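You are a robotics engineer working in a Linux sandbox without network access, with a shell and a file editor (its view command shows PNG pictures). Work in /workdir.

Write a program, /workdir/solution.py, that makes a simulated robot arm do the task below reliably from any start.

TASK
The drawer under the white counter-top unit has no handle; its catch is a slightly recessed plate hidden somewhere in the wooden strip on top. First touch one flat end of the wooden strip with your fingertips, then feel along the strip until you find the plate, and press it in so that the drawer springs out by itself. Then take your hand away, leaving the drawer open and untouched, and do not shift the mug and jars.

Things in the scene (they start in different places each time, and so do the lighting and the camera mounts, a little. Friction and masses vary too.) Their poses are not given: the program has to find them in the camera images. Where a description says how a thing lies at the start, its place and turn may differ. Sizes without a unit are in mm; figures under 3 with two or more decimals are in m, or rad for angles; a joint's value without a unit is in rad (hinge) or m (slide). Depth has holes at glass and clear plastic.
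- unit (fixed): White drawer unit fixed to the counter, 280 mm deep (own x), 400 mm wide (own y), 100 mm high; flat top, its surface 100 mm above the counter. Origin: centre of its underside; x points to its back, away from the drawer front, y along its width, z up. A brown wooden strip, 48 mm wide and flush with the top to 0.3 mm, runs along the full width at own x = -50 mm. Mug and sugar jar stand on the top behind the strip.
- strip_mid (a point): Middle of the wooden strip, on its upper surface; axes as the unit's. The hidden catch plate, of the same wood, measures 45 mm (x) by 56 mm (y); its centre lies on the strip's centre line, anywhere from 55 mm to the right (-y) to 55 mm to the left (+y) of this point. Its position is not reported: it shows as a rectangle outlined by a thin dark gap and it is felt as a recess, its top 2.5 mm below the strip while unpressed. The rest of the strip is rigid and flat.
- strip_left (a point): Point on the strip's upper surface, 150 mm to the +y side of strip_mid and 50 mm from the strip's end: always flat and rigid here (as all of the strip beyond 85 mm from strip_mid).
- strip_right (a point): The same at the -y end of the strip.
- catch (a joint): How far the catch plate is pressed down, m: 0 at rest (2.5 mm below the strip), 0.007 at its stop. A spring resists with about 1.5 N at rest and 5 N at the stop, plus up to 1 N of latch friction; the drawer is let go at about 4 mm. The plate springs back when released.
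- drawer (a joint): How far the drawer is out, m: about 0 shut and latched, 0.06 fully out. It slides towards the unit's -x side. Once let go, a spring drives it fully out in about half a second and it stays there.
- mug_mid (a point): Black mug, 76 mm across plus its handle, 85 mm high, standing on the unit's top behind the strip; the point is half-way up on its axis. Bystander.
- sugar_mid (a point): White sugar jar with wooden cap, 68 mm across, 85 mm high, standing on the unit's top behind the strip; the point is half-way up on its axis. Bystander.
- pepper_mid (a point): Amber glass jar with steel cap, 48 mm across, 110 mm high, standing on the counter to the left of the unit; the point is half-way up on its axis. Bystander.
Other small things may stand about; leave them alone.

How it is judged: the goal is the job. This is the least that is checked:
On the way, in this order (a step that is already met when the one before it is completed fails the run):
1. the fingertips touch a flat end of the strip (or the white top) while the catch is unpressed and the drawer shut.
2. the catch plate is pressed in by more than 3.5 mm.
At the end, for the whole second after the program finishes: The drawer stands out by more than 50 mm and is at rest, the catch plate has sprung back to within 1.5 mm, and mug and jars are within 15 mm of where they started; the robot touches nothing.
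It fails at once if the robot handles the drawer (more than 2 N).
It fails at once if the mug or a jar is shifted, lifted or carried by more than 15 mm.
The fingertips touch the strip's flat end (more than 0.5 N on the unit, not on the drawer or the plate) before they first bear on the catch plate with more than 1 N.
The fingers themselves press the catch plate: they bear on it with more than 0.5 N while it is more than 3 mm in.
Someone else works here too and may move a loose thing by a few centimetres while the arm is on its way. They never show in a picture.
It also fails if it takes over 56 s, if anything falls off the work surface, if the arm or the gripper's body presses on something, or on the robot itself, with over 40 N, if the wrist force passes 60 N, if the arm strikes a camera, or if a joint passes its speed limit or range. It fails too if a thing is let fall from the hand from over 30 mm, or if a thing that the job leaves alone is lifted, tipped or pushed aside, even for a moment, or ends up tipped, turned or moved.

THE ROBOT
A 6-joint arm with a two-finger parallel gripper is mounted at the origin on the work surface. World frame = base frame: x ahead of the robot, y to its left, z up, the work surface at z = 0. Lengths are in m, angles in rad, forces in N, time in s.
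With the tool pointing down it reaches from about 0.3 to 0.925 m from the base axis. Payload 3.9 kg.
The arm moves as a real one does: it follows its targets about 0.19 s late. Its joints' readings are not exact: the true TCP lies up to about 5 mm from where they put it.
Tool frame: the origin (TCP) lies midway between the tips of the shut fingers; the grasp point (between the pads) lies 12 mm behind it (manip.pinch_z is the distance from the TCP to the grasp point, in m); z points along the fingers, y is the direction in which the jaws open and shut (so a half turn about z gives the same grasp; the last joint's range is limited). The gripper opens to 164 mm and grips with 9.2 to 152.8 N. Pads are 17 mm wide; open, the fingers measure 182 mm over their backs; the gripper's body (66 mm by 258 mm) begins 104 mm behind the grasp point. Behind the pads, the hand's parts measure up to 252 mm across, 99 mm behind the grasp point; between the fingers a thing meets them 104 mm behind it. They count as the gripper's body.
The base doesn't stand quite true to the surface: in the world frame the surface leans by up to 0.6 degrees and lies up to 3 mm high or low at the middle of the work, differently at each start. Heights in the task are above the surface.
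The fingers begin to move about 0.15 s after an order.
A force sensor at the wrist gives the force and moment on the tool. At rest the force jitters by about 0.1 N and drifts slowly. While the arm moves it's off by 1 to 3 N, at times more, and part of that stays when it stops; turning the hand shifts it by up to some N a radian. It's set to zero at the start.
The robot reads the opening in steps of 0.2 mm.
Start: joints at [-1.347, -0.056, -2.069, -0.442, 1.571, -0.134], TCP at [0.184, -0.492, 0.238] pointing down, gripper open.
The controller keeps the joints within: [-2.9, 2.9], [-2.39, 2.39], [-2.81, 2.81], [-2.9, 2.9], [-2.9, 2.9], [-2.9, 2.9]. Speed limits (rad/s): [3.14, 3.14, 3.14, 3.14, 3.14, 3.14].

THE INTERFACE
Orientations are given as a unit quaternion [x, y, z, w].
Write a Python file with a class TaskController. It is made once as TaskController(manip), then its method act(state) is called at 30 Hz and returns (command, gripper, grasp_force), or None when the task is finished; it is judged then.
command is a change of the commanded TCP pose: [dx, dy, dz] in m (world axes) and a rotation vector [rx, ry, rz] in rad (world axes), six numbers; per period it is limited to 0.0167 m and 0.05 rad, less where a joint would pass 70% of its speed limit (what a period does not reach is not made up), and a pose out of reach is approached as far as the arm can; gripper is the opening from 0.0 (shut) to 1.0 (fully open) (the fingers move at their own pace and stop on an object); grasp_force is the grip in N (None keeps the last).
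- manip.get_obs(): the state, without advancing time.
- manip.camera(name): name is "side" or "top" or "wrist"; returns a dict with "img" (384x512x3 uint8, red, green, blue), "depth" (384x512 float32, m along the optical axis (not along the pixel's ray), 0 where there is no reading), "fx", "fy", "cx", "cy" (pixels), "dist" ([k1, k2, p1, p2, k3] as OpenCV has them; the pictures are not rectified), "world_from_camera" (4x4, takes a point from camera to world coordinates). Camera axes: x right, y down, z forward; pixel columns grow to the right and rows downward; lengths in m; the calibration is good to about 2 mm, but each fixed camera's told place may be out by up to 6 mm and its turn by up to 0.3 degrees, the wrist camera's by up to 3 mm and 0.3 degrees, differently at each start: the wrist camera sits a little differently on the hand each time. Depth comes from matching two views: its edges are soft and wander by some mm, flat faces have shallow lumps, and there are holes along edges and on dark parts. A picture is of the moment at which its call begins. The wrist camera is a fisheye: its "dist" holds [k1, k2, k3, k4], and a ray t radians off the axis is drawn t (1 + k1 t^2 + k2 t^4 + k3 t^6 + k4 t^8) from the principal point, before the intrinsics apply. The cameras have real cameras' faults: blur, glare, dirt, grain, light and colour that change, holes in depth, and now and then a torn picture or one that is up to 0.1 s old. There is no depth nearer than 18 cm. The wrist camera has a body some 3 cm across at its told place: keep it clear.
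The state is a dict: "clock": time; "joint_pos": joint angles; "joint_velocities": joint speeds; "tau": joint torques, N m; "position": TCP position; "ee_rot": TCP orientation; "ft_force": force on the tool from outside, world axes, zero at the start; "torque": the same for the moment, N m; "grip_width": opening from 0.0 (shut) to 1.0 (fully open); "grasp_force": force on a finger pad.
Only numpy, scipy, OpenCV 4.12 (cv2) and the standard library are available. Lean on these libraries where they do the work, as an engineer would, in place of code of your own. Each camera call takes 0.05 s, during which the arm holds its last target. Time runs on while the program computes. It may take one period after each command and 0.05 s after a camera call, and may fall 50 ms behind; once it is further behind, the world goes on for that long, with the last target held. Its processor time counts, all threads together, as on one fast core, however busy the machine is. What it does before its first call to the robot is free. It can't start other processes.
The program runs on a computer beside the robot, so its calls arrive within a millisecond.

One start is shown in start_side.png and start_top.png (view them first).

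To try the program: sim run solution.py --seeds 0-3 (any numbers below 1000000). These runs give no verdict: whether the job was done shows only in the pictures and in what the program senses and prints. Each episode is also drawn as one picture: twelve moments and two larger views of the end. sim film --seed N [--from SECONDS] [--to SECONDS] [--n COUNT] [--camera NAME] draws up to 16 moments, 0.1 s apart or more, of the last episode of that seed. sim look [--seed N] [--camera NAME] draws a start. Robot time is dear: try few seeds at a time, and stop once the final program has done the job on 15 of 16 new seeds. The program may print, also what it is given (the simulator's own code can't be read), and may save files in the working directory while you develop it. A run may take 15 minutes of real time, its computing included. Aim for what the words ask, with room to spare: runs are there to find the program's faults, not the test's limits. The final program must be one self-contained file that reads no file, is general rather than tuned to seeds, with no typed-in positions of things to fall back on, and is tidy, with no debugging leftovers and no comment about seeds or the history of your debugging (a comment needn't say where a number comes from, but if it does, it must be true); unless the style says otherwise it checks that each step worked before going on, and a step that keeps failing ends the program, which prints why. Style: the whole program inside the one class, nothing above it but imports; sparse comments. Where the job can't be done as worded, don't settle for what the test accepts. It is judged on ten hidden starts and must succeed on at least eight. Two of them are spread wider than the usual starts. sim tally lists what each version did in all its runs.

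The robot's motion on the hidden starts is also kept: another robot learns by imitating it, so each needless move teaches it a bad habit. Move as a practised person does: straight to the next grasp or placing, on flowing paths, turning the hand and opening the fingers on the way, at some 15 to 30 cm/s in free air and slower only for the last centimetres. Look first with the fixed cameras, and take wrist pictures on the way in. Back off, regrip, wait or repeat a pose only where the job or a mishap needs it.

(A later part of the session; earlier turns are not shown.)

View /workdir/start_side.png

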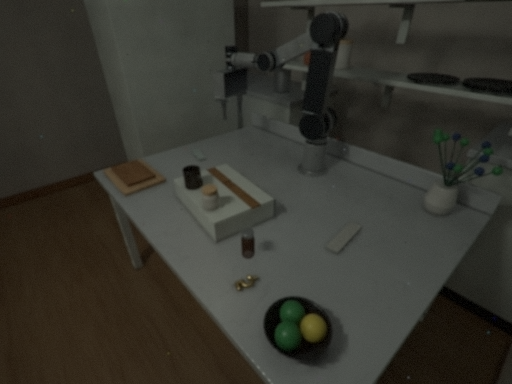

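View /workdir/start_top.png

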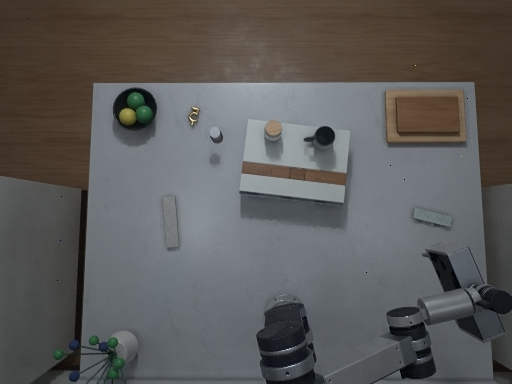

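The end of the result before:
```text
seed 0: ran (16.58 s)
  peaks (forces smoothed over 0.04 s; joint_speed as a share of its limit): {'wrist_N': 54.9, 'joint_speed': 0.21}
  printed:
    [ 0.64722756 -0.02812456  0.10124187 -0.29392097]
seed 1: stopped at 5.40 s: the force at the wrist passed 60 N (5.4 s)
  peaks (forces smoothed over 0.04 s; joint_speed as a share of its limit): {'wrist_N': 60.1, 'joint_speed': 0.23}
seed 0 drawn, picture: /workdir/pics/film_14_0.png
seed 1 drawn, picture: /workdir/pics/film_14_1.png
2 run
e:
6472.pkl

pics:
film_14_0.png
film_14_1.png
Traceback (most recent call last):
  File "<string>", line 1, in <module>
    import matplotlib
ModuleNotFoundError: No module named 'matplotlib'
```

View /workdir/pics/film_14_0.png

```bash
cd /workdir; cat > l.py <<'E'
import pickle,sys,numpy as np,cv2
from scipy.spatial.transform import Rotation
log,pics,u=pickle.load(open(sys.argv[1],'rb'))
A=Rotation.from_euler('z',u[3]).as_matrix(); mid=u[:3]-.05*A[:,0]
np.set_printoptions(precision=2,suppress=True,linewidth=200,floatmode='fixed')
for i,l in enumerate(log):
    if l['ph']==0 and i%5: continue
    print(l['ph'],'%.2f'%l['clock'],(l['cmd']-mid)@A*1e3,(l['position']-mid)@A*1e3,l['ft_force']@A)
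L=[p[2]['img'][...,::-1] for p in pics]
L=L+[np.zeros_like(L[0])]*((-len(L))%4)
cv2.imwrite('a.png',np.vstack([np.hstack(L[i:i+4]) for i in range(0,len(L),4)]))
E
python3 l.py e/6472.pkl
```

View /workdir/a.png

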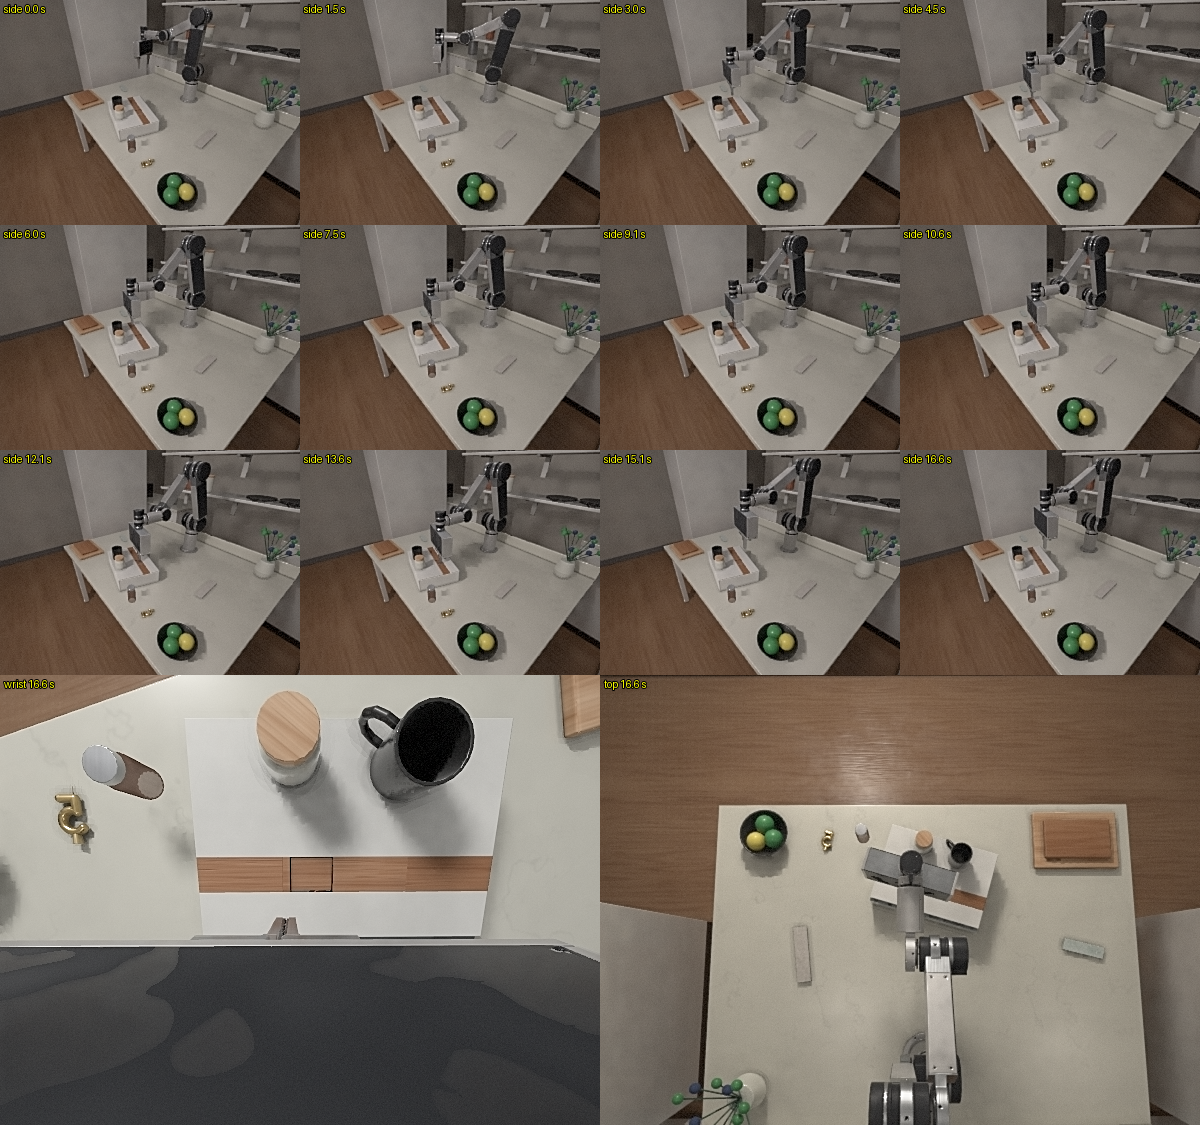

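```text
0 0.00 [-259.26 -577.87  137.10] [-259.26 -577.87  137.10] [0.00 0.00 0.00]
0 0.27 [-256.81 -573.82  137.22] [-259.24 -577.88  137.22] [-0.34 -0.43 -0.20]
0 0.43 [-249.70 -562.09  137.57] [-256.87 -575.48  138.40] [-0.44 -1.06  0.54]
0 0.60 [-238.24 -543.17  138.11] [-250.85 -565.12  138.24] [-1.18 -0.92 -0.16]
0 0.77 [-222.71 -517.55  138.73] [-240.45 -547.73  138.41] [-2.14 -1.44  1.48]
0 0.93 [-203.55 -485.92  139.25] [-225.87 -523.83  138.92] [-0.64 -1.10 -1.38]
0 1.10 [-181.32 -449.24  139.35] [-207.55 -493.95  139.48] [-0.40 -0.49 -0.39]
0 1.27 [-156.88 -408.91  138.62] [-186.08 -458.85  139.68] [-1.29 -0.37 -0.02]
0 1.43 [-131.27 -366.64  136.55] [-162.46 -419.59  138.94] [ 0.36 -1.24 -0.51]
0 1.65 [-102.44 -319.07  131.92] [-130.91 -365.61  135.98] [1.15 3.52 0.89]
0 1.87 [ -70.71 -266.69  122.71] [-100.26 -314.90  130.66] [ 2.29  2.36 -0.17]
0 2.08 [ -43.19 -221.28  108.55] [ -70.03 -264.76  121.39] [ 1.02  2.28 -0.56]
0 2.30 [ -22.52 -187.16   89.98] [ -44.41 -221.91  107.72] [0.56 3.13 0.29]
0 2.52 [  -9.85 -166.26   69.79] [ -24.96 -189.24   90.12] [-0.31  0.82 -1.35]
0 2.73 [  -3.09 -155.11   49.60] [ -10.52 -168.11   71.26] [ 0.86  1.60 -1.92]
0 2.95 [  -0.51 -150.84   32.52] [  -3.35 -156.41   51.09] [ 0.22  0.56 -0.49]
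0 3.17 [  -0.01 -150.02   21.96] [  -0.68 -151.57   33.89] [-0.76 -0.24 -1.46]
0 3.38 [   0.00 -150.00   20.00] [  -0.04 -150.37   23.41] [-0.71 -0.43 -0.87]
1 3.42 [   0.00 -150.00   20.00] [  -0.05 -150.31   22.51] [-1.22 -0.51 -0.30]
1 3.45 [   0.00 -150.00   20.00] [  -0.02 -150.27   21.85] [-0.95 -0.34 -0.09]
1 3.48 [   0.00 -150.00   20.00] [   0.02 -150.24   21.39] [-0.95  0.08 -0.26]
1 3.52 [   0.00 -150.00   20.00] [   0.06 -150.23   21.07] [-0.80  0.02 -0.35]
1 3.55 [   0.00 -150.00   20.00] [   0.10 -150.21   20.85] [-0.72 -0.27 -0.28]
1 3.58 [   0.00 -150.00   20.00] [   0.13 -150.20   20.69] [-0.85 -0.22 -0.09]
1 3.62 [   0.00 -150.00   20.00] [   0.14 -150.19   20.58] [-0.92 -0.26 -0.30]
1 3.65 [   0.00 -150.00   20.00] [   0.15 -150.18   20.50] [-0.90 -0.25 -0.23]
1 3.68 [   0.00 -150.00   20.00] [   0.16 -150.17   20.44] [-0.80 -0.20 -0.09]
1 3.72 [   0.00 -150.00   20.00] [   0.16 -150.17   20.40] [-0.84 -0.22 -0.18]
1 3.75 [   0.00 -150.00   20.00] [   0.16 -150.17   20.36] [-0.77 -0.19 -0.28]
1 3.78 [   0.00 -150.00   20.00] [   0.15 -150.16   20.33] [-0.72 -0.36 -0.09]
1 3.82 [   0.00 -150.00   20.00] [   0.14 -150.16   20.31] [-0.66 -0.17 -0.12]
1 3.85 [   0.00 -150.00   20.00] [   0.14 -150.15   20.28] [-0.77 -0.27 -0.07]
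1 3.88 [   0.00 -150.00   20.00] [   0.13 -150.15   20.27] [-0.72 -0.31 -0.11]
2 3.92 [   0.00 -150.00   19.67] [   0.12 -150.15   20.25] [-0.77 -0.24 -0.23]
2 4.00 [   0.00 -150.00   19.33] [   0.11 -150.14   20.22] [-0.98 -0.22 -0.11]
2 4.03 [   0.00 -150.00   19.00] [   0.11 -150.14   20.20] [-0.93 -0.21  0.04]
2 4.07 [   0.00 -150.00   18.67] [   0.12 -150.14   20.16] [-0.86 -0.22  0.31]
2 4.10 [   0.00 -150.00   18.33] [   0.13 -150.14   20.06] [-0.75 -0.31  0.07]
2 4.13 [   0.00 -150.00   18.00] [   0.13 -150.14   19.89] [-0.52 -0.71  0.07]
2 4.17 [   0.00 -150.00   17.67] [   0.12 -150.14   19.67] [-0.73 -0.47  0.05]
2 4.20 [   0.00 -150.00   17.33] [   0.11 -150.14   19.42] [-0.53 -0.28  0.22]
2 4.23 [   0.00 -150.00   17.00] [   0.10 -150.13   19.14] [-0.56 -0.39  0.13]
2 4.27 [   0.00 -150.00   16.67] [   0.09 -150.14   18.83] [-0.37 -0.41  0.07]
2 4.30 [   0.00 -150.00   16.33] [   0.08 -150.14   18.52] [-0.43 -0.28  0.01]
2 4.33 [   0.00 -150.00   16.00] [   0.08 -150.14   18.21] [-0.79 -0.28 -0.17]
2 4.37 [   0.00 -150.00   15.67] [   0.08 -150.14   17.88] [-0.95 -0.31 -0.41]
2 4.40 [   0.00 -150.00   15.33] [   0.07 -150.13   17.55] [-1.03 -0.29 -0.18]
2 4.43 [   0.00 -150.00   15.00] [   0.07 -150.14   17.23] [-0.90 -0.22 -0.20]
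2 4.47 [   0.00 -150.00   14.67] [   0.07 -150.13   16.89] [-0.69 -0.05 -0.36]
2 4.50 [   0.00 -150.00   14.33] [   0.07 -150.14   16.57] [-0.52 -0.27 -0.13]
2 4.53 [   0.00 -150.00   14.00] [   0.07 -150.14   16.24] [-0.56 -0.05 -0.12]
2 4.57 [   0.00 -150.00   13.67] [   0.07 -150.14   15.91] [-0.46 -0.18 -0.13]
2 4.60 [   0.00 -150.00   13.33] [   0.07 -150.14   15.58] [-0.53 -0.12  0.03]
2 4.63 [   0.00 -150.00   13.00] [   0.07 -150.14   15.24] [-0.60 -0.17 -0.04]
2 4.67 [   0.00 -150.00   12.67] [   0.07 -150.14   14.91] [-0.62 -0.63 -0.26]
2 4.70 [   0.00 -150.00   12.33] [   0.08 -150.14   14.58] [-0.75 -0.52  0.11]
2 4.73 [   0.00 -150.00   12.00] [   0.08 -150.14   14.25] [-0.52 -0.37  0.27]
2 4.77 [   0.00 -150.00   11.67] [   0.08 -150.14   13.92] [-0.79 -0.74 -0.00]
2 4.80 [   0.00 -150.00   11.33] [   0.08 -150.14   13.58] [-0.78 -0.42 -0.24]
2 4.83 [   0.00 -150.00   11.00] [   0.08 -150.14   13.26] [-0.64 -0.33 -0.15]
2 4.87 [   0.00 -150.00   10.67] [   0.08 -150.14   12.92] [-0.53 -0.47  0.02]
2 4.90 [   0.00 -150.00   10.33] [   0.08 -150.14   12.59] [-0.48 -0.36  0.01]
2 4.93 [   0.00 -150.00   10.00] [   0.08 -150.14   12.25] [-0.54  0.14 -0.01]
2 4.97 [   0.00 -150.00    9.67] [   0.08 -150.14   11.92] [-0.65 -0.23  0.02]
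2 5.00 [   0.00 -150.00    9.33] [   0.08 -150.14   11.59] [-0.54 -0.40 -0.10]
2 5.03 [   0.00 -150.00    9.00] [   0.08 -150.14   11.26] [-0.58 -0.36 -0.18]
2 5.07 [   0.00 -150.00    8.67] [   0.08 -150.14   10.92] [-0.49 -0.48 -0.37]
2 5.10 [   0.00 -150.00    8.33] [   0.08 -150.13   10.59] [-0.97 -0.36 -0.29]
2 5.13 [   0.00 -150.00    8.00] [   0.08 -150.14   10.25] [-0.96 -0.58 -0.39]
2 5.17 [   0.00 -150.00    7.67] [   0.08 -150.13    9.93] [-0.80 -0.98 -0.27]
2 5.20 [   0.00 -150.00    7.33] [   0.08 -150.13    9.59] [-0.64 -0.78 -0.12]
2 5.23 [   0.00 -150.00    7.00] [   0.08 -150.14    9.26] [-0.49 -0.62  0.15]
2 5.27 [   0.00 -150.00    6.67] [   0.08 -150.13    8.92] [-0.33 -0.69  0.11]
2 5.30 [   0.00 -150.00    6.33] [   0.08 -150.14    8.59] [-0.38 -0.36 -0.12]
2 5.33 [   0.00 -150.00    6.00] [   0.08 -150.14    8.26] [-0.63 -0.28 -0.25]
2 5.37 [   0.00 -150.00    5.67] [   0.08 -150.14    7.92] [-0.75 -0.25  0.10]
2 5.40 [   0.00 -150.00    5.33] [   0.08 -150.14    7.59] [-0.89 -0.06 -0.35]
2 5.43 [   0.00 -150.00    5.00] [   0.08 -150.14    7.26] [-0.68 -0.34 -0.01]
2 5.47 [   0.00 -150.00    4.67] [   0.08 -150.14    6.93] [-0.82 -0.40  0.05]
2 5.50 [   0.00 -150.00    4.33] [   0.08 -150.14    6.59] [-0.81 -0.57 -0.02]
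2 5.53 [   0.00 -150.00    4.00] [   0.08 -150.14    6.26] [-0.47 -0.42  0.11]
2 5.57 [   0.00 -150.00    3.67] [   0.08 -150.13    5.92] [-0.72 -0.56  0.20]
2 5.60 [   0.00 -150.00    3.33] [   0.08 -150.14    5.59] [-0.77 -0.31  0.13]
2 5.63 [   0.00 -150.00    3.00] [   0.08 -150.14    5.26] [-1.02 -0.20 -0.04]
2 5.67 [   0.00 -150.00    2.67] [   0.08 -150.13    4.92] [-0.38 -0.19  0.25]
2 5.70 [   0.00 -150.00    2.33] [   0.08 -150.14    4.59] [-0.60 -0.47  0.08]
2 5.73 [   0.00 -150.00    2.00] [   0.08 -150.14    4.26] [-0.13 -0.43  0.40]
2 5.77 [   0.00 -150.00    1.67] [   0.08 -150.13    3.92] [-0.35 -0.37  0.06]
2 5.80 [   0.00 -150.00    1.33] [   0.08 -150.14    3.59] [-0.46 -0.21  0.01]
2 5.83 [   0.00 -150.00    1.00] [   0.08 -150.13    3.26] [-0.50 -0.32 -0.14]
3 5.87 [   0.00 -150.00    1.00] [   0.12 -150.14    2.97] [-5.82  0.07  9.76]
3 5.90 [   0.00 -150.00    1.00] [   0.18 -150.14    2.92] [-17.86   0.99  22.67]
3 5.93 [   0.00 -150.00    1.00] [   0.20 -150.15    2.90] [-23.19   1.65  29.28]
3 5.97 [   0.00 -150.00    1.00] [   0.22 -150.15    2.88] [-26.94   1.67  34.02]
3 6.00 [   0.00 -150.00    1.00] [   0.23 -150.15    2.87] [-29.46   1.98  36.94]
3 6.03 [   0.00 -150.00    1.00] [   0.24 -150.15    2.86] [-31.26   1.97  38.81]
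3 6.07 [   0.00 -150.00    1.00] [   0.24 -150.15    2.86] [-32.43   2.06  40.17]
3 6.10 [   0.00 -150.00    1.00] [   0.25 -150.15    2.86] [-33.16   2.15  40.98]
3 6.13 [   0.00 -150.00    1.00] [   0.25 -150.15    2.85] [-33.70   2.01  41.48]
3 6.17 [   0.00 -150.00    1.00] [   0.25 -150.15    2.85] [-34.16   2.05  41.95]
3 6.20 [   0.00 -150.00    1.00] [   0.25 -150.15    2.85] [-34.26   2.09  42.21]
3 6.23 [   0.00 -150.00    1.00] [   0.25 -150.15    2.85] [-34.45   2.04  42.37]
3 6.27 [   0.00 -150.00    1.00] [   0.25 -150.15    2.85] [-34.51   1.97  42.44]
3 6.30 [   0.00 -150.00    1.00] [   0.25 -150.15    2.85] [-34.64   2.03  42.56]
3 6.33 [   0.00 -150.00    1.00] [   0.25 -150.15    2.85] [-34.61   2.05  42.58]
3 6.37 [   0.00 -150.00    1.00] [   0.25 -150.15    2.85] [-34.75   2.05  42.68]
3 6.40 [   0.00 -150.00    1.00] [   0.25 -150.15    2.85] [-34.77   2.03  42.68]
3 6.43 [   0.00 -150.00    1.00] [   0.25 -150.15    2.85] [-34.80   2.06  42.74]
3 6.47 [   0.00 -150.00    1.00] [   0.25 -150.15    2.85] [-34.83   2.06  42.80]
3 6.50 [   0.00 -150.00    1.00] [   0.25 -150.15    2.85] [-34.77   2.15  42.72]
4 6.53 [   0.00 -150.00    1.17] [   0.25 -150.15    2.85] [-34.79   2.05  42.80]
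4 6.57 [   0.00 -150.00    1.33] [   0.25 -150.15    2.85] [-34.77   2.00  42.68]
4 6.60 [   0.00 -150.00    1.50] [   0.25 -150.15    2.85] [-34.75   2.05  42.76]
4 6.63 [   0.00 -150.00    1.67] [   0.25 -150.15    2.85] [-34.82   2.12  42.76]
4 6.67 [   0.00 -150.00    1.83] [   0.25 -150.15    2.85] [-34.77   2.02  42.70]
4 6.70 [   0.00 -150.00    2.00] [   0.25 -150.15    2.85] [-34.80   2.08  42.76]
4 6.73 [   0.00 -150.00    2.17] [   0.25 -150.15    2.84] [-34.72   2.07  42.81]
4 6.77 [   0.00 -150.00    2.33] [   0.25 -150.15    2.85] [-34.77   2.05  42.74]
4 6.80 [   0.00 -150.00    2.50] [   0.24 -150.15    2.85] [-33.25   1.96  42.50]
4 6.83 [   0.00 -150.00    2.67] [   0.23 -150.15    2.87] [-29.40   1.66  38.67]
4 6.87 [   0.00 -150.00    2.83] [   0.21 -150.15    2.88] [-25.28   1.38  34.90]
4 6.90 [   0.00 -150.00    3.00] [   0.19 -150.14    2.89] [-21.24   0.98  31.21]
4 6.93 [   0.00 -150.00    3.17] [   0.17 -150.14    2.90] [-17.65   0.85  27.06]
4 6.97 [   0.00 -150.00    3.33] [   0.16 -150.14    2.92] [-14.51   0.49  23.25]
4 7.00 [   0.00 -150.00    3.49] [   0.15 -150.14    2.93] [-11.41   0.41  19.42]
4 7.03 [   0.00 -150.00    3.61] [   0.13 -150.14    2.95] [-8.17 -0.07 15.65]
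4 7.07 [   0.00 -150.00    3.69] [   0.12 -150.14    2.96] [-5.48 -0.18 12.14]
4 7.10 [   0.00 -150.00    3.74] [   0.11 -150.13    2.98] [-2.91 -0.18  8.93]
4 7.13 [   0.00 -150.00    3.77] [   0.09 -150.13    3.00] [-0.92 -0.35  6.32]
4 7.17 [   0.00 -150.00    3.77] [   0.07 -150.13    3.01] [ 0.98 -0.37  4.17]
5 7.20 [   0.00 -150.00    3.76] [   0.05 -150.13    3.03] [ 2.06 -0.49  2.57]
5 7.23 [   0.00 -149.83    3.75] [  -0.02 -150.12    3.03] [ 1.83 -0.21  2.33]
5 7.27 [   0.00 -149.50    3.73] [  -0.11 -150.11    3.03] [ 1.48 -0.26  2.06]
5 7.30 [   0.00 -149.00    3.71] [  -0.21 -150.10    3.03] [ 1.42 -0.41  1.79]
5 7.33 [  -0.00 -148.33    3.69] [  -0.30 -150.09    3.04] [ 1.14 -0.44  1.49]
5 7.37 [  -0.00 -147.50    3.66] [  -0.37 -150.08    3.04] [ 0.81 -0.30  1.27]
5 7.40 [  -0.00 -146.50    3.64] [  -0.44 -150.05    3.05] [ 0.23 -1.19  1.31]
5 7.43 [  -0.00 -145.33    3.61] [  -0.49 -149.89    3.05] [-0.39 -1.62  1.11]
5 7.47 [  -0.00 -144.00    3.58] [  -0.53 -149.57    3.05] [-0.63 -1.42  0.77]
5 7.50 [  -0.00 -142.67    3.55] [  -0.55 -149.08    3.07] [-0.58 -1.07  0.67]
5 7.53 [  -0.00 -141.33    3.51] [  -0.55 -148.41    3.08] [-0.46 -0.53  0.16]
5 7.57 [  -0.00 -140.00    3.47] [  -0.53 -147.52    3.10] [-0.52 -0.26 -0.38]
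5 7.60 [  -0.00 -138.67    3.43] [  -0.48 -146.47    3.15] [-0.59 -0.22 -0.45]
5 7.63 [  -0.00 -137.33    3.39] [  -0.43 -145.36    3.22] [-0.83 -0.38 -0.30]
5 7.67 [  -0.00 -136.00    3.35] [  -0.37 -144.18    3.29] [-1.02 -0.35 -0.55]
5 7.70 [  -0.00 -134.67    3.30] [  -0.31 -142.96    3.36] [-0.75 -0.08 -0.46]
5 7.73 [  -0.00 -133.33    3.27] [  -0.27 -141.70    3.43] [-0.98  0.16 -0.05]
5 7.77 [  -0.00 -132.00    3.23] [  -0.22 -140.41    3.50] [-0.90 -0.10  0.02]
5 7.80 [  -0.00 -130.67    3.19] [  -0.18 -139.10    3.56] [-0.60  0.15  0.06]
5 7.83 [  -0.00 -129.33    3.15] [  -0.15 -137.78    3.63] [-0.58 -0.01  0.06]
5 7.87 [  -0.00 -128.00    3.12] [  -0.12 -136.46    3.70] [-0.37 -0.17  0.42]
5 7.90 [  -0.00 -126.67    3.09] [  -0.09 -135.14    3.76] [-0.84  0.26  0.57]
5 7.93 [  -0.00 -125.33    3.05] [  -0.06 -133.81    3.78] [-0.92  0.55  0.40]
5 7.97 [  -0.00 -124.00    3.02] [  -0.07 -132.48    3.74] [-0.73 -0.35  0.20]
5 8.00 [  -0.00 -122.67    2.98] [  -0.07 -131.15    3.67] [-1.09 -0.65 -0.00]
5 8.03 [  -0.00 -121.33    2.94] [  -0.06 -129.82    3.60] [-0.57 -0.55 -0.26]
5 8.07 [  -0.00 -120.00    2.90] [  -0.03 -128.49    3.54] [-1.02  0.17 -0.03]
5 8.10 [  -0.00 -118.67    2.87] [  -0.01 -127.16    3.48] [-0.57 -0.14  0.31]
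5 8.13 [  -0.00 -117.33    2.83] [   0.01 -125.83    3.41] [-0.81 -0.60 -0.08]
5 8.17 [  -0.00 -116.00    2.79] [   0.01 -124.50    3.34] [-1.16 -0.56  0.13]
5 8.20 [  -0.00 -114.67    2.76] [   0.02 -123.17    3.27] [-1.19 -0.26  0.17]
5 8.23 [  -0.00 -113.33    2.73] [   0.03 -121.84    3.21] [-0.84 -0.41  0.57]
5 8.27 [  -0.00 -112.00    2.70] [   0.09 -120.55    3.20] [-0.55 -1.18  0.78]
5 8.30 [  -0.00 -110.67    2.67] [   0.16 -119.24    3.20] [-0.28 -1.43  1.13]
5 8.33 [  -0.00 -109.33    2.65] [   0.22 -117.94    3.21] [-0.31 -2.53  1.92]
5 8.37 [  -0.00 -108.00    2.63] [   0.27 -116.64    3.21] [-0.72 -2.80  1.62]
5 8.40 [  -0.00 -106.67    2.62] [   0.32 -115.34    3.21] [-0.76 -2.43  2.62]
5 8.43 [  -0.00 -105.33    2.61] [   0.36 -114.03    3.22] [-1.08 -3.18  2.56]
5 8.47 [  -0.00 -104.00    2.60] [   0.40 -112.74    3.22] [-1.02 -3.15  2.84]
5 8.50 [  -0.00 -102.67    2.59] [   0.44 -111.49    3.22] [-0.70 -3.10  3.28]
5 8.53 [  -0.00 -101.33    2.59] [   0.47 -110.25    3.23] [-0.77 -3.19  3.25]
5 8.57 [  -0.00 -100.00    2.58] [   0.50 -109.00    3.24] [-0.31 -4.02  3.50]
5 8.60 [ -0.00 -98.67   2.58] [   0.53 -107.72    3.24] [-0.39 -4.64  3.84]
5 8.63 [ -0.00 -97.33   2.59] [   0.55 -106.43    3.25] [-0.36 -5.37  3.90]
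5 8.67 [ -0.00 -96.00   2.59] [   0.58 -105.12    3.25] [-0.62 -5.27  4.21]
5 8.70 [ -0.00 -94.67   2.60] [   0.60 -103.80    3.26] [-0.71 -5.52  5.18]
5 8.73 [ -0.00 -93.33   2.62] [   0.63 -102.47    3.26] [-0.12 -4.86  5.46]
5 8.77 [ -0.00 -92.00   2.63] [   0.65 -101.13    3.27] [ 0.14 -4.95  4.83]
5 8.80 [ -0.00 -90.67   2.64] [  0.67 -99.78   3.28] [-0.41 -4.71  4.58]
5 8.83 [ -0.00 -89.33   2.64] [  0.70 -98.43   3.29] [-0.87 -4.69  4.07]
5 8.87 [ -0.00 -88.00   2.65] [  0.70 -97.07   3.28] [-1.00 -4.76  4.17]
5 8.90 [ -0.00 -86.67   2.66] [  0.68 -95.73   3.27] [-0.41 -5.67  4.80]
5 8.93 [ -0.00 -85.33   2.67] [  0.66 -94.40   3.26] [-1.48 -5.79  5.48]
5 8.97 [ -0.00 -84.00   2.69] [  0.64 -93.05   3.25] [-0.72 -6.11  5.64]
5 9.00 [ -0.00 -82.67   2.71] [  0.63 -91.72   3.25] [-0.62 -6.08  5.85]
5 9.03 [ -0.00 -81.33   2.74] [  0.63 -90.38   3.26] [-0.57 -5.91  6.08]
5 9.07 [ -0.00 -80.00   2.75] [  0.63 -89.04   3.26] [-0.99 -5.82  5.31]
5 9.10 [ -0.00 -78.67   2.76] [  0.62 -87.70   3.27] [-0.94 -5.50  5.01]
5 9.13 [ -0.00 -77.33   2.78] [  0.62 -86.36   3.28] [-0.26 -5.30  5.29]
5 9.17 [ -0.00 -76.00   2.79] [  0.59 -85.01   3.27] [-0.29 -4.82  4.63]
5 9.20 [ -0.00 -74.67   2.80] [  0.57 -83.67   3.27] [-0.17 -5.49  4.61]
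5 9.23 [ -0.00 -73.33   2.80] [  0.52 -82.33   3.24] [-0.61 -4.87  4.37]
5 9.27 [ -0.00 -72.00   2.80] [  0.42 -80.94   3.16] [ 0.40 -3.76  3.21]
5 9.30 [ -0.00 -70.67   2.81] [  0.32 -79.53   3.09] [-0.58 -5.92  4.69]
5 9.33 [ -0.00 -69.33   2.81] [  0.31 -78.17   3.10] [-0.24 -4.68  4.55]
5 9.37 [ -0.00 -68.00   2.82] [  0.30 -76.83   3.11] [-0.53 -4.62  4.83]
5 9.40 [ -0.00 -66.67   2.84] [  0.30 -75.49   3.11] [-1.21 -5.25  5.56]
5 9.43 [ -0.00 -65.33   2.86] [  0.30 -74.16   3.12] [-0.85 -4.75  5.58]
5 9.47 [ -0.00 -64.00   2.87] [  0.29 -72.83   3.13] [-0.39 -5.41  5.25]
5 9.50 [ -0.00 -62.67   2.89] [  0.29 -71.49   3.14] [-0.85 -4.98  5.11]
5 9.53 [ -0.00 -61.33   2.90] [  0.29 -70.16   3.14] [-0.29 -4.86  4.76]
5 9.57 [ -0.00 -60.00   2.91] [  0.28 -68.82   3.15] [-0.36 -5.12  5.11]
5 9.60 [ -0.00 -58.67   2.93] [  0.28 -67.48   3.16] [ 0.23 -5.18  5.87]
5 9.63 [ -0.00 -57.33   2.95] [  0.27 -66.15   3.16] [ 0.14 -5.04  5.23]
5 9.67 [ -0.00 -56.00   2.96] [  0.27 -64.81   3.18] [-0.31 -5.34  5.55]
5 9.70 [ -0.00 -54.67   2.97] [  0.26 -63.47   3.18] [-0.44 -4.75  4.74]
5 9.73 [ -0.00 -53.33   2.98] [  0.25 -62.14   3.19] [-0.42 -4.90  4.77]
5 9.77 [ -0.00 -52.00   3.00] [  0.25 -60.80   3.20] [-0.80 -4.57  4.96]
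5 9.80 [ -0.00 -50.67   3.01] [  0.24 -59.47   3.21] [-0.64 -4.80  5.23]
5 9.83 [ -0.00 -49.33   3.02] [  0.23 -58.13   3.21] [-0.55 -4.55  5.18]
5 9.87 [ -0.00 -48.00   3.04] [  0.23 -56.80   3.22] [-0.82 -4.92  4.85]
5 9.90 [ -0.00 -46.67   3.05] [  0.22 -55.46   3.23] [-1.21 -4.71  4.77]
5 9.93 [ -0.00 -45.33   3.05] [  0.21 -54.13   3.23] [-1.14 -4.66  4.75]
5 9.97 [ -0.00 -44.00   3.06] [  0.21 -52.79   3.24] [-1.58 -4.91  4.41]
5 10.00 [ -0.00 -42.67   3.07] [  0.21 -51.46   3.25] [-0.88 -4.34  4.54]
5 10.03 [ -0.00 -41.33   3.07] [  0.20 -50.12   3.26] [-0.86 -3.82  4.19]
5 10.07 [ -0.00 -40.00   3.08] [  0.20 -48.79   3.27] [-0.67 -4.23  4.48]
5 10.10 [ -0.00 -38.67   3.09] [  0.19 -47.46   3.27] [-0.20 -4.52  5.07]
5 10.13 [ -0.00 -37.33   3.10] [  0.20 -46.12   3.28] [-0.28 -4.28  4.15]
5 10.17 [ -0.00 -36.00   3.11] [  0.19 -44.79   3.29] [-1.00 -4.22  4.72]
5 10.20 [ -0.00 -34.67   3.11] [  0.19 -43.46   3.30] [-1.03 -4.54  4.54]
5 10.23 [ -0.00 -33.33   3.13] [  0.19 -42.13   3.30] [-1.51 -4.62  5.03]
5 10.27 [ -0.00 -32.00   3.14] [  0.19 -40.79   3.31] [-1.09 -5.26  4.66]
5 10.30 [ -0.00 -30.67   3.15] [  0.19 -39.46   3.32] [-0.40 -5.12  5.31]
5 10.33 [ -0.00 -29.33   3.16] [  0.19 -38.12   3.33] [-0.27 -4.94  4.70]
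5 10.37 [ -0.00 -28.00   3.17] [  0.19 -36.79   3.33] [-0.39 -5.39  4.66]
5 10.40 [ -0.00 -26.67   3.18] [  0.19 -35.46   3.35] [-1.07 -4.55  5.18]
5 10.43 [ -0.00 -25.33   3.20] [  0.18 -34.12   3.35] [-0.44 -4.52  5.02]
5 10.47 [ -0.00 -24.00   3.21] [  0.18 -32.79   3.36] [-0.31 -4.25  4.81]
5 10.50 [ -0.00 -22.67   3.22] [  0.18 -31.46   3.37] [-0.49 -4.98  5.49]
5 10.53 [ -0.00 -21.33   3.24] [  0.18 -30.12   3.38] [-0.33 -4.99  5.27]
5 10.57 [ -0.00 -20.00   3.25] [  0.17 -28.78   3.39] [-0.49 -5.14  5.10]
5 10.60 [ -0.00 -18.67   3.26] [  0.17 -27.45   3.39] [-0.22 -4.99  5.03]
5 10.63 [ -0.00 -17.33   3.28] [  0.16 -26.12   3.40] [ 0.27 -5.43  4.97]
5 10.67 [ -0.00 -16.00   3.30] [  0.16 -24.74   3.41] [ 0.13 -5.08  5.70]
5 10.70 [ -0.00 -14.67   3.31] [  0.14 -23.37   3.42] [ 0.15 -4.86  5.67]
5 10.73 [ -0.00 -13.33   3.33] [  0.13 -22.01   3.42] [-0.22 -5.06  5.11]
5 10.77 [ -0.00 -12.00   3.34] [  0.13 -20.65   3.43] [-1.08 -5.25  5.24]
5 10.80 [ -0.00 -10.67   3.36] [  0.11 -19.29   3.44] [-0.97 -5.61  5.12]
5 10.83 [-0.00 -9.33  3.36] [  0.11 -17.93   3.44] [-0.75 -5.05  4.66]
5 10.87 [-0.00 -8.00  3.37] [  0.10 -16.58   3.45] [-1.11 -5.20  4.80]
5 10.90 [-0.00 -6.67  3.38] [  0.09 -15.23   3.46] [-0.04 -4.78  4.61]
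5 10.93 [-0.00 -5.33  3.39] [  0.08 -13.88   3.47] [-0.32 -5.02  4.31]
5 10.97 [-0.00 -4.00  3.40] [  0.07 -12.54   3.48] [-0.36 -4.26  4.45]
5 11.00 [-0.00 -2.67  3.40] [  0.07 -11.20   3.49] [-0.38 -4.60  4.32]
5 11.03 [-0.00 -1.33  3.41] [ 0.06 -9.85  3.49] [-0.27 -4.90  4.82]
5 11.07 [-0.00 -0.00  3.42] [ 0.06 -8.52  3.50] [-0.30 -4.45  4.35]
5 11.10 [-0.00  1.33  3.42] [ 0.06 -7.18  3.51] [-0.46 -5.18  4.33]
5 11.13 [-0.00  2.67  3.43] [ 0.06 -5.85  3.52] [-0.87 -4.91  4.85]
5 11.17 [-0.00  4.00  3.44] [ 0.06 -4.52  3.53] [-1.50 -4.41  4.31]
5 11.20 [-0.00  5.33  3.44] [ 0.06 -3.18  3.53] [-1.45 -4.15  4.20]
5 11.23 [-0.00  6.67  3.45] [ 0.06 -1.85  3.54] [-1.11 -4.07  4.74]
5 11.27 [-0.00  8.00  3.46] [ 0.06 -0.52  3.55] [-1.04 -4.66  4.98]
5 11.30 [-0.00  9.33  3.48] [0.06 0.82 3.56] [-0.97 -5.09  4.92]
5 11.33 [-0.00 10.67  3.48] [0.06 2.15 3.57] [-1.15 -4.81  4.43]
5 11.37 [-0.00 12.00  3.49] [0.05 3.52 3.57] [-0.75 -4.48  4.30]
5 11.40 [-0.00 13.33  3.49] [0.03 4.91 3.56] [-0.37 -4.20  3.95]
5 11.43 [-0.00 14.67  3.49] [0.01 6.25 3.56] [-0.27 -4.47  3.31]
5 11.47 [-0.00 16.00  3.48] [-0.00  7.58  3.55] [-0.53 -4.37  3.16]
5 11.50 [-0.00 17.33  3.47] [-0.02  8.92  3.54] [-0.69 -4.47  3.10]
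5 11.53 [-0.00 18.67  3.47] [-0.01 10.26  3.55] [-0.66 -4.19  3.88]
5 11.57 [-0.00 20.00  3.48] [-0.01 11.59  3.56] [-0.94 -3.88  3.97]
5 11.60 [-0.00 21.33  3.48] [ 0.00 12.92  3.57] [-0.91 -4.06  4.25]
5 11.63 [-0.00 22.67  3.49] [ 0.01 14.25  3.58] [-0.66 -4.40  4.95]
5 11.67 [-0.00 24.00  3.50] [ 0.01 15.59  3.57] [-0.50 -4.11  4.21]
5 11.70 [-0.00 25.33  3.50] [-0.01 16.94  3.57] [-0.61 -3.93  3.99]
5 11.73 [-0.00 26.67  3.50] [-0.02 18.27  3.55] [ 0.35 -3.82  3.70]
5 11.77 [-0.00 28.00  3.49] [-0.06 19.62  3.52] [-0.38 -3.51  2.66]
5 11.80 [-0.00 29.33  3.45] [-0.27 21.29  3.37] [-0.71 -0.31  0.29]
5 11.83 [-0.00 30.67  3.41] [-0.56 22.98  3.17] [-1.11 -0.43 -0.40]
5 11.87 [-0.00 32.00  3.37] [-0.67 24.37  3.07] [-1.35 -0.71 -0.36]
5 11.90 [-0.00 33.33  3.33] [-0.65 25.73  3.07] [-0.08 -0.50 -0.20]
5 11.93 [-0.00 34.67  3.29] [-0.59 27.07  3.12] [ 0.41 -0.50  0.05]
5 11.97 [-0.00 36.00  3.25] [-0.51 28.40  3.17] [-0.36 -0.45 -0.42]
5 12.00 [-0.00 37.33  3.21] [-0.44 29.72  3.22] [-0.26 -0.68 -0.50]
5 12.03 [-0.00 38.67  3.16] [-0.36 30.96  3.25] [-0.62 -0.92 -0.52]
5 12.07 [-0.00 40.00  3.12] [-0.30 32.18  3.26] [-0.40 -0.35 -0.23]
5 12.10 [-0.00 41.33  3.08] [-0.24 33.40  3.27] [-0.60 -0.33 -0.28]
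5 12.13 [-0.00 42.67  3.04] [-0.19 34.65  3.27] [-0.42 -0.40 -0.33]
5 12.17 [-0.00 44.00  3.00] [-0.15 35.90  3.26] [-0.58 -0.49 -0.62]
5 12.20 [-0.00 45.33  2.97] [-0.11 37.17  3.24] [-0.41 -0.69  0.45]
5 12.23 [-0.00 46.67  2.93] [-0.08 38.45  3.22] [-0.77 -0.23  0.30]
5 12.27 [-0.00 48.00  2.89] [-0.06 39.73  3.20] [-1.10 -0.00 -0.22]
5 12.30 [-0.00 49.33  2.85] [-0.03 41.02  3.18] [-0.98 -0.18 -0.25]
5 12.33 [-0.00 50.67  2.82] [-0.01 42.32  3.15] [-0.70  0.06  0.48]
5 12.37 [-0.00 52.00  2.78] [ 0.00 43.62  3.12] [-0.78  0.01 -0.39]
5 12.40 [-0.00 53.33  2.73] [ 0.02 44.93  3.10] [-1.37 -0.29 -0.55]
5 12.43 [-0.00 54.67  2.70] [ 0.03 46.24  3.06] [-0.92 -0.15  0.14]
5 12.47 [-0.00 56.00  2.66] [ 0.04 47.56  3.03] [-1.19  0.29  0.15]
5 12.50 [-0.00 57.33  2.62] [ 0.05 48.88  3.00] [-0.75  0.31 -0.13]
5 12.53 [-0.00 58.67  2.59] [ 0.06 50.20  2.96] [-1.00  0.65  0.29]
5 12.57 [-0.00 60.00  2.55] [ 0.06 51.52  2.93] [-1.01  0.68 -0.00]
5 12.60 [-0.00 61.33  2.51] [ 0.07 52.84  2.89] [-0.60  0.38  0.31]
5 12.63 [-0.00 62.67  2.48] [ 0.07 54.17  2.86] [-1.17 -0.15  0.31]
5 12.67 [-0.00 64.00  2.44] [ 0.07 55.50  2.82] [-0.99 -0.72 -0.26]
5 12.70 [-0.00 65.33  2.40] [ 0.08 56.83  2.79] [-0.61 -0.97 -0.01]
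5 12.73 [-0.00 66.67  2.37] [ 0.08 58.16  2.75] [-0.77 -0.68  0.27]
5 12.77 [-0.00 68.00  2.33] [ 0.08 59.49  2.71] [-0.92 -0.28  0.10]
5 12.80 [-0.00 69.33  2.29] [ 0.09 60.82  2.68] [-0.90 -0.10 -0.09]
5 12.83 [-0.00 70.67  2.29] [ 0.14 61.70  2.61] [-3.65 -7.77  3.32]
6 12.87 [-0.00 70.67  2.29] [ 0.27 61.75  2.48] [ -8.08 -12.17   9.03]
6 12.90 [-0.00 70.67  2.29] [ 0.37 61.86  2.39] [-12.82 -17.48  14.17]
6 12.93 [-0.00 70.67  2.29] [ 0.45 61.95  2.32] [-16.90 -22.15  19.11]
6 12.97 [-0.00 70.67  2.29] [ 0.52 62.02  2.27] [-20.02 -25.69  23.18]
6 13.00 [-0.00 70.67  2.29] [ 0.56 62.06  2.24] [-22.47 -28.38  25.43]
6 13.03 [-0.00 70.67  2.29] [ 0.59 62.09  2.21] [-24.23 -30.10  27.31]
6 13.07 [-0.00 70.67  2.29] [ 0.61 62.12  2.20] [-25.35 -31.08  28.42]
6 13.10 [-0.00 70.67  2.29] [ 0.63 62.13  2.20] [-26.32 -31.94  29.12]
6 13.13 [-0.00 70.67  2.29] [ 0.63 62.15  2.19] [-26.97 -32.70  29.99]
6 13.17 [-0.00 70.67  2.29] [ 0.64 62.15  2.18] [-27.43 -33.03  30.30]
8 13.20 [-0.00 70.67  2.29] [ 0.65 62.16  2.18] [-27.69 -33.33  30.57]
8 13.23 [-0.00 70.67  2.29] [ 0.65 62.16  2.17] [-27.87 -33.51  30.59]
8 13.27 [-0.00 70.67  2.29] [ 0.65 62.16  2.17] [-28.10 -33.65  30.71]
8 13.30 [-0.00 70.67  2.29] [ 0.65 62.16  2.17] [-28.11 -33.85  30.69]
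8 13.33 [-0.00 70.67  2.29] [ 0.65 62.16  2.17] [-28.26 -33.84  30.85]
8 13.37 [-0.00 70.67  2.29] [ 0.66 62.16  2.17] [-28.34 -33.86  30.98]
8 13.40 [-0.00 70.67  2.29] [ 0.65 62.16  2.17] [-28.39 -33.92  31.01]
8 13.43 [-0.00 70.67  2.29] [ 0.66 62.16  2.17] [-28.49 -33.91  31.09]
8 13.47 [-0.00 70.67  2.29] [ 0.66 62.16  2.17] [-28.42 -33.87  31.00]
8 13.50 [-0.00 70.67  2.29] [ 0.66 62.17  2.17] [-28.43 -33.94  31.04]
8 13.53 [-0.00 70.67  2.29] [ 0.65 62.17  2.17] [-28.44 -33.90  31.00]
8 13.57 [-0.00 70.67  2.29] [ 0.66 62.16  2.17] [-28.57 -33.96  31.05]
8 13.60 [-0.00 70.67  2.29] [ 0.66 62.16  2.17] [-28.51 -33.99  31.08]
8 13.63 [-0.00 70.67  2.29] [ 0.66 62.17  2.17] [-28.48 -33.94  31.10]
8 13.67 [-0.00 70.67  2.29] [ 0.66 62.16  2.17] [-28.43 -33.92  31.05]
9 13.70 [-1.00 70.67  6.29] [ 0.66 62.16  2.17] [-28.44 -33.94  31.06]
9 13.83 [-2.00 70.67 10.29] [ 0.66 62.17  2.17] [-28.55 -33.99  31.06]
9 13.87 [-3.00 70.67 14.29] [ 0.64 62.16  2.17] [-27.38 -33.62  31.16]
9 13.90 [-4.00 70.67 18.29] [ 0.48 62.13  2.35] [-15.17 -29.73  15.40]
9 13.93 [-5.00 70.67 22.29] [ 0.06 62.08  2.90] [  4.11 -22.43 -10.41]
9 13.97 [-6.00 70.67 26.29] [-0.82 62.79  3.94] [-2.09 -2.56 -4.12]
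9 14.00 [-7.00 70.67 30.29] [-2.02 66.85  6.58] [-1.84  2.63 -0.13]
9 14.03 [-8.00 70.67 34.29] [-2.68 69.13  9.99] [-1.38  1.75 -0.02]
9 14.07 [-9.00 70.67 38.29] [-3.25 69.76 13.60] [-0.36  0.97  0.55]
9 14.10 [-10.00  70.67  42.29] [-4.00 70.10 17.31] [-0.94  0.33  0.91]
9 14.13 [-11.00  70.67  46.29] [-4.86 70.34 21.15] [-0.92 -0.03 -0.37]
9 14.17 [-12.00  70.67  50.29] [-5.76 70.51 25.07] [-0.90  0.40  0.72]
9 14.20 [-13.00  70.67  54.29] [-6.67 70.63 29.03] [-0.92  0.04 -0.03]
9 14.23 [-14.00  70.67  58.29] [-7.60 70.71 33.00] [-1.10 -0.22 -0.47]
9 14.27 [-15.00  70.67  62.29] [-8.56 70.77 36.97] [-0.36 -1.19 -0.50]
9 14.30 [-16.00  70.67  66.29] [-9.54 70.80 40.93] [-0.76  0.24  0.13]
9 14.33 [-17.00  70.67  70.29] [-10.52  70.83  44.91] [-0.58 -0.14  0.59]
9 14.37 [-18.00  70.67  74.29] [-11.51  70.84  48.89] [-0.85 -0.37 -0.13]
9 14.40 [-19.00  70.67  78.29] [-12.50  70.85  52.87] [ 0.22 -1.23 -0.31]
9 14.43 [-20.00  70.67  82.29] [-13.49  70.86  56.86] [-0.96  0.15 -1.12]
9 14.47 [-21.00  70.67  86.29] [-14.49  70.86  60.85] [-0.21 -0.03  0.60]
9 14.50 [-22.00  70.67  90.29] [-15.49  70.86  64.85] [-0.51  0.55  0.60]
9 14.53 [-23.00  70.67  94.29] [-16.49  70.87  68.84] [-0.42  0.30  0.22]
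9 14.57 [-24.00  70.67  98.29] [-17.48  70.86  72.84] [-0.21 -0.77  0.18]
9 14.60 [-25.00  70.67 102.29] [-18.49  70.87  76.84] [-0.80  0.02 -0.04]
9 14.63 [-26.00  70.67 106.29] [-19.49  70.87  80.84] [-0.39 -0.60 -0.52]
9 14.67 [-27.00  70.67 110.29] [-20.48  70.87  84.84] [-0.76 -0.38  0.11]
9 14.70 [-28.00  70.67 114.29] [-21.48  70.87  88.84] [-0.59 -0.10 -0.77]
9 14.73 [-29.00  70.67 118.29] [-22.48  70.87  92.84] [-0.80 -0.80  0.19]
9 14.77 [-30.00  70.67 122.29] [-23.49  70.87  96.83] [-0.78  0.23  1.15]
9 14.80 [-30.00  70.67 122.29] [-24.49  70.87 100.83] [-0.74 -0.34  0.69]
9 14.83 [-30.00  70.67 122.29] [-25.49  70.87 104.83] [-1.51 -0.30 -0.73]
9 14.87 [-30.00  70.67 122.29] [-26.43  70.88 108.78] [-1.29 -1.12 -0.53]
9 14.90 [-30.00  70.67 122.29] [-27.17  70.92 112.36] [-1.46 -0.86  0.69]
9 14.93 [-30.00  70.67 122.29] [-27.74  70.94 115.27] [-0.89 -0.45  1.20]
9 14.97 [-30.00  70.67 122.29] [-28.23  70.92 117.42] [-1.24 -0.27  1.70]
9 15.00 [-30.00  70.67 122.29] [-28.66  70.87 118.91] [-1.08 -0.59  0.67]
9 15.03 [-30.00  70.67 122.29] [-29.04  70.80 119.90] [-0.89 -0.51  0.63]
9 15.07 [-30.00  70.67 122.29] [-29.35  70.72 120.55] [-0.96 -0.25  0.70]
9 15.10 [-30.00  70.67 122.29] [-29.58  70.66 120.99] [-1.03 -0.04  0.59]
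9 15.13 [-30.00  70.67 122.29] [-29.74  70.61 121.29] [-1.30 -0.37  0.19]
```

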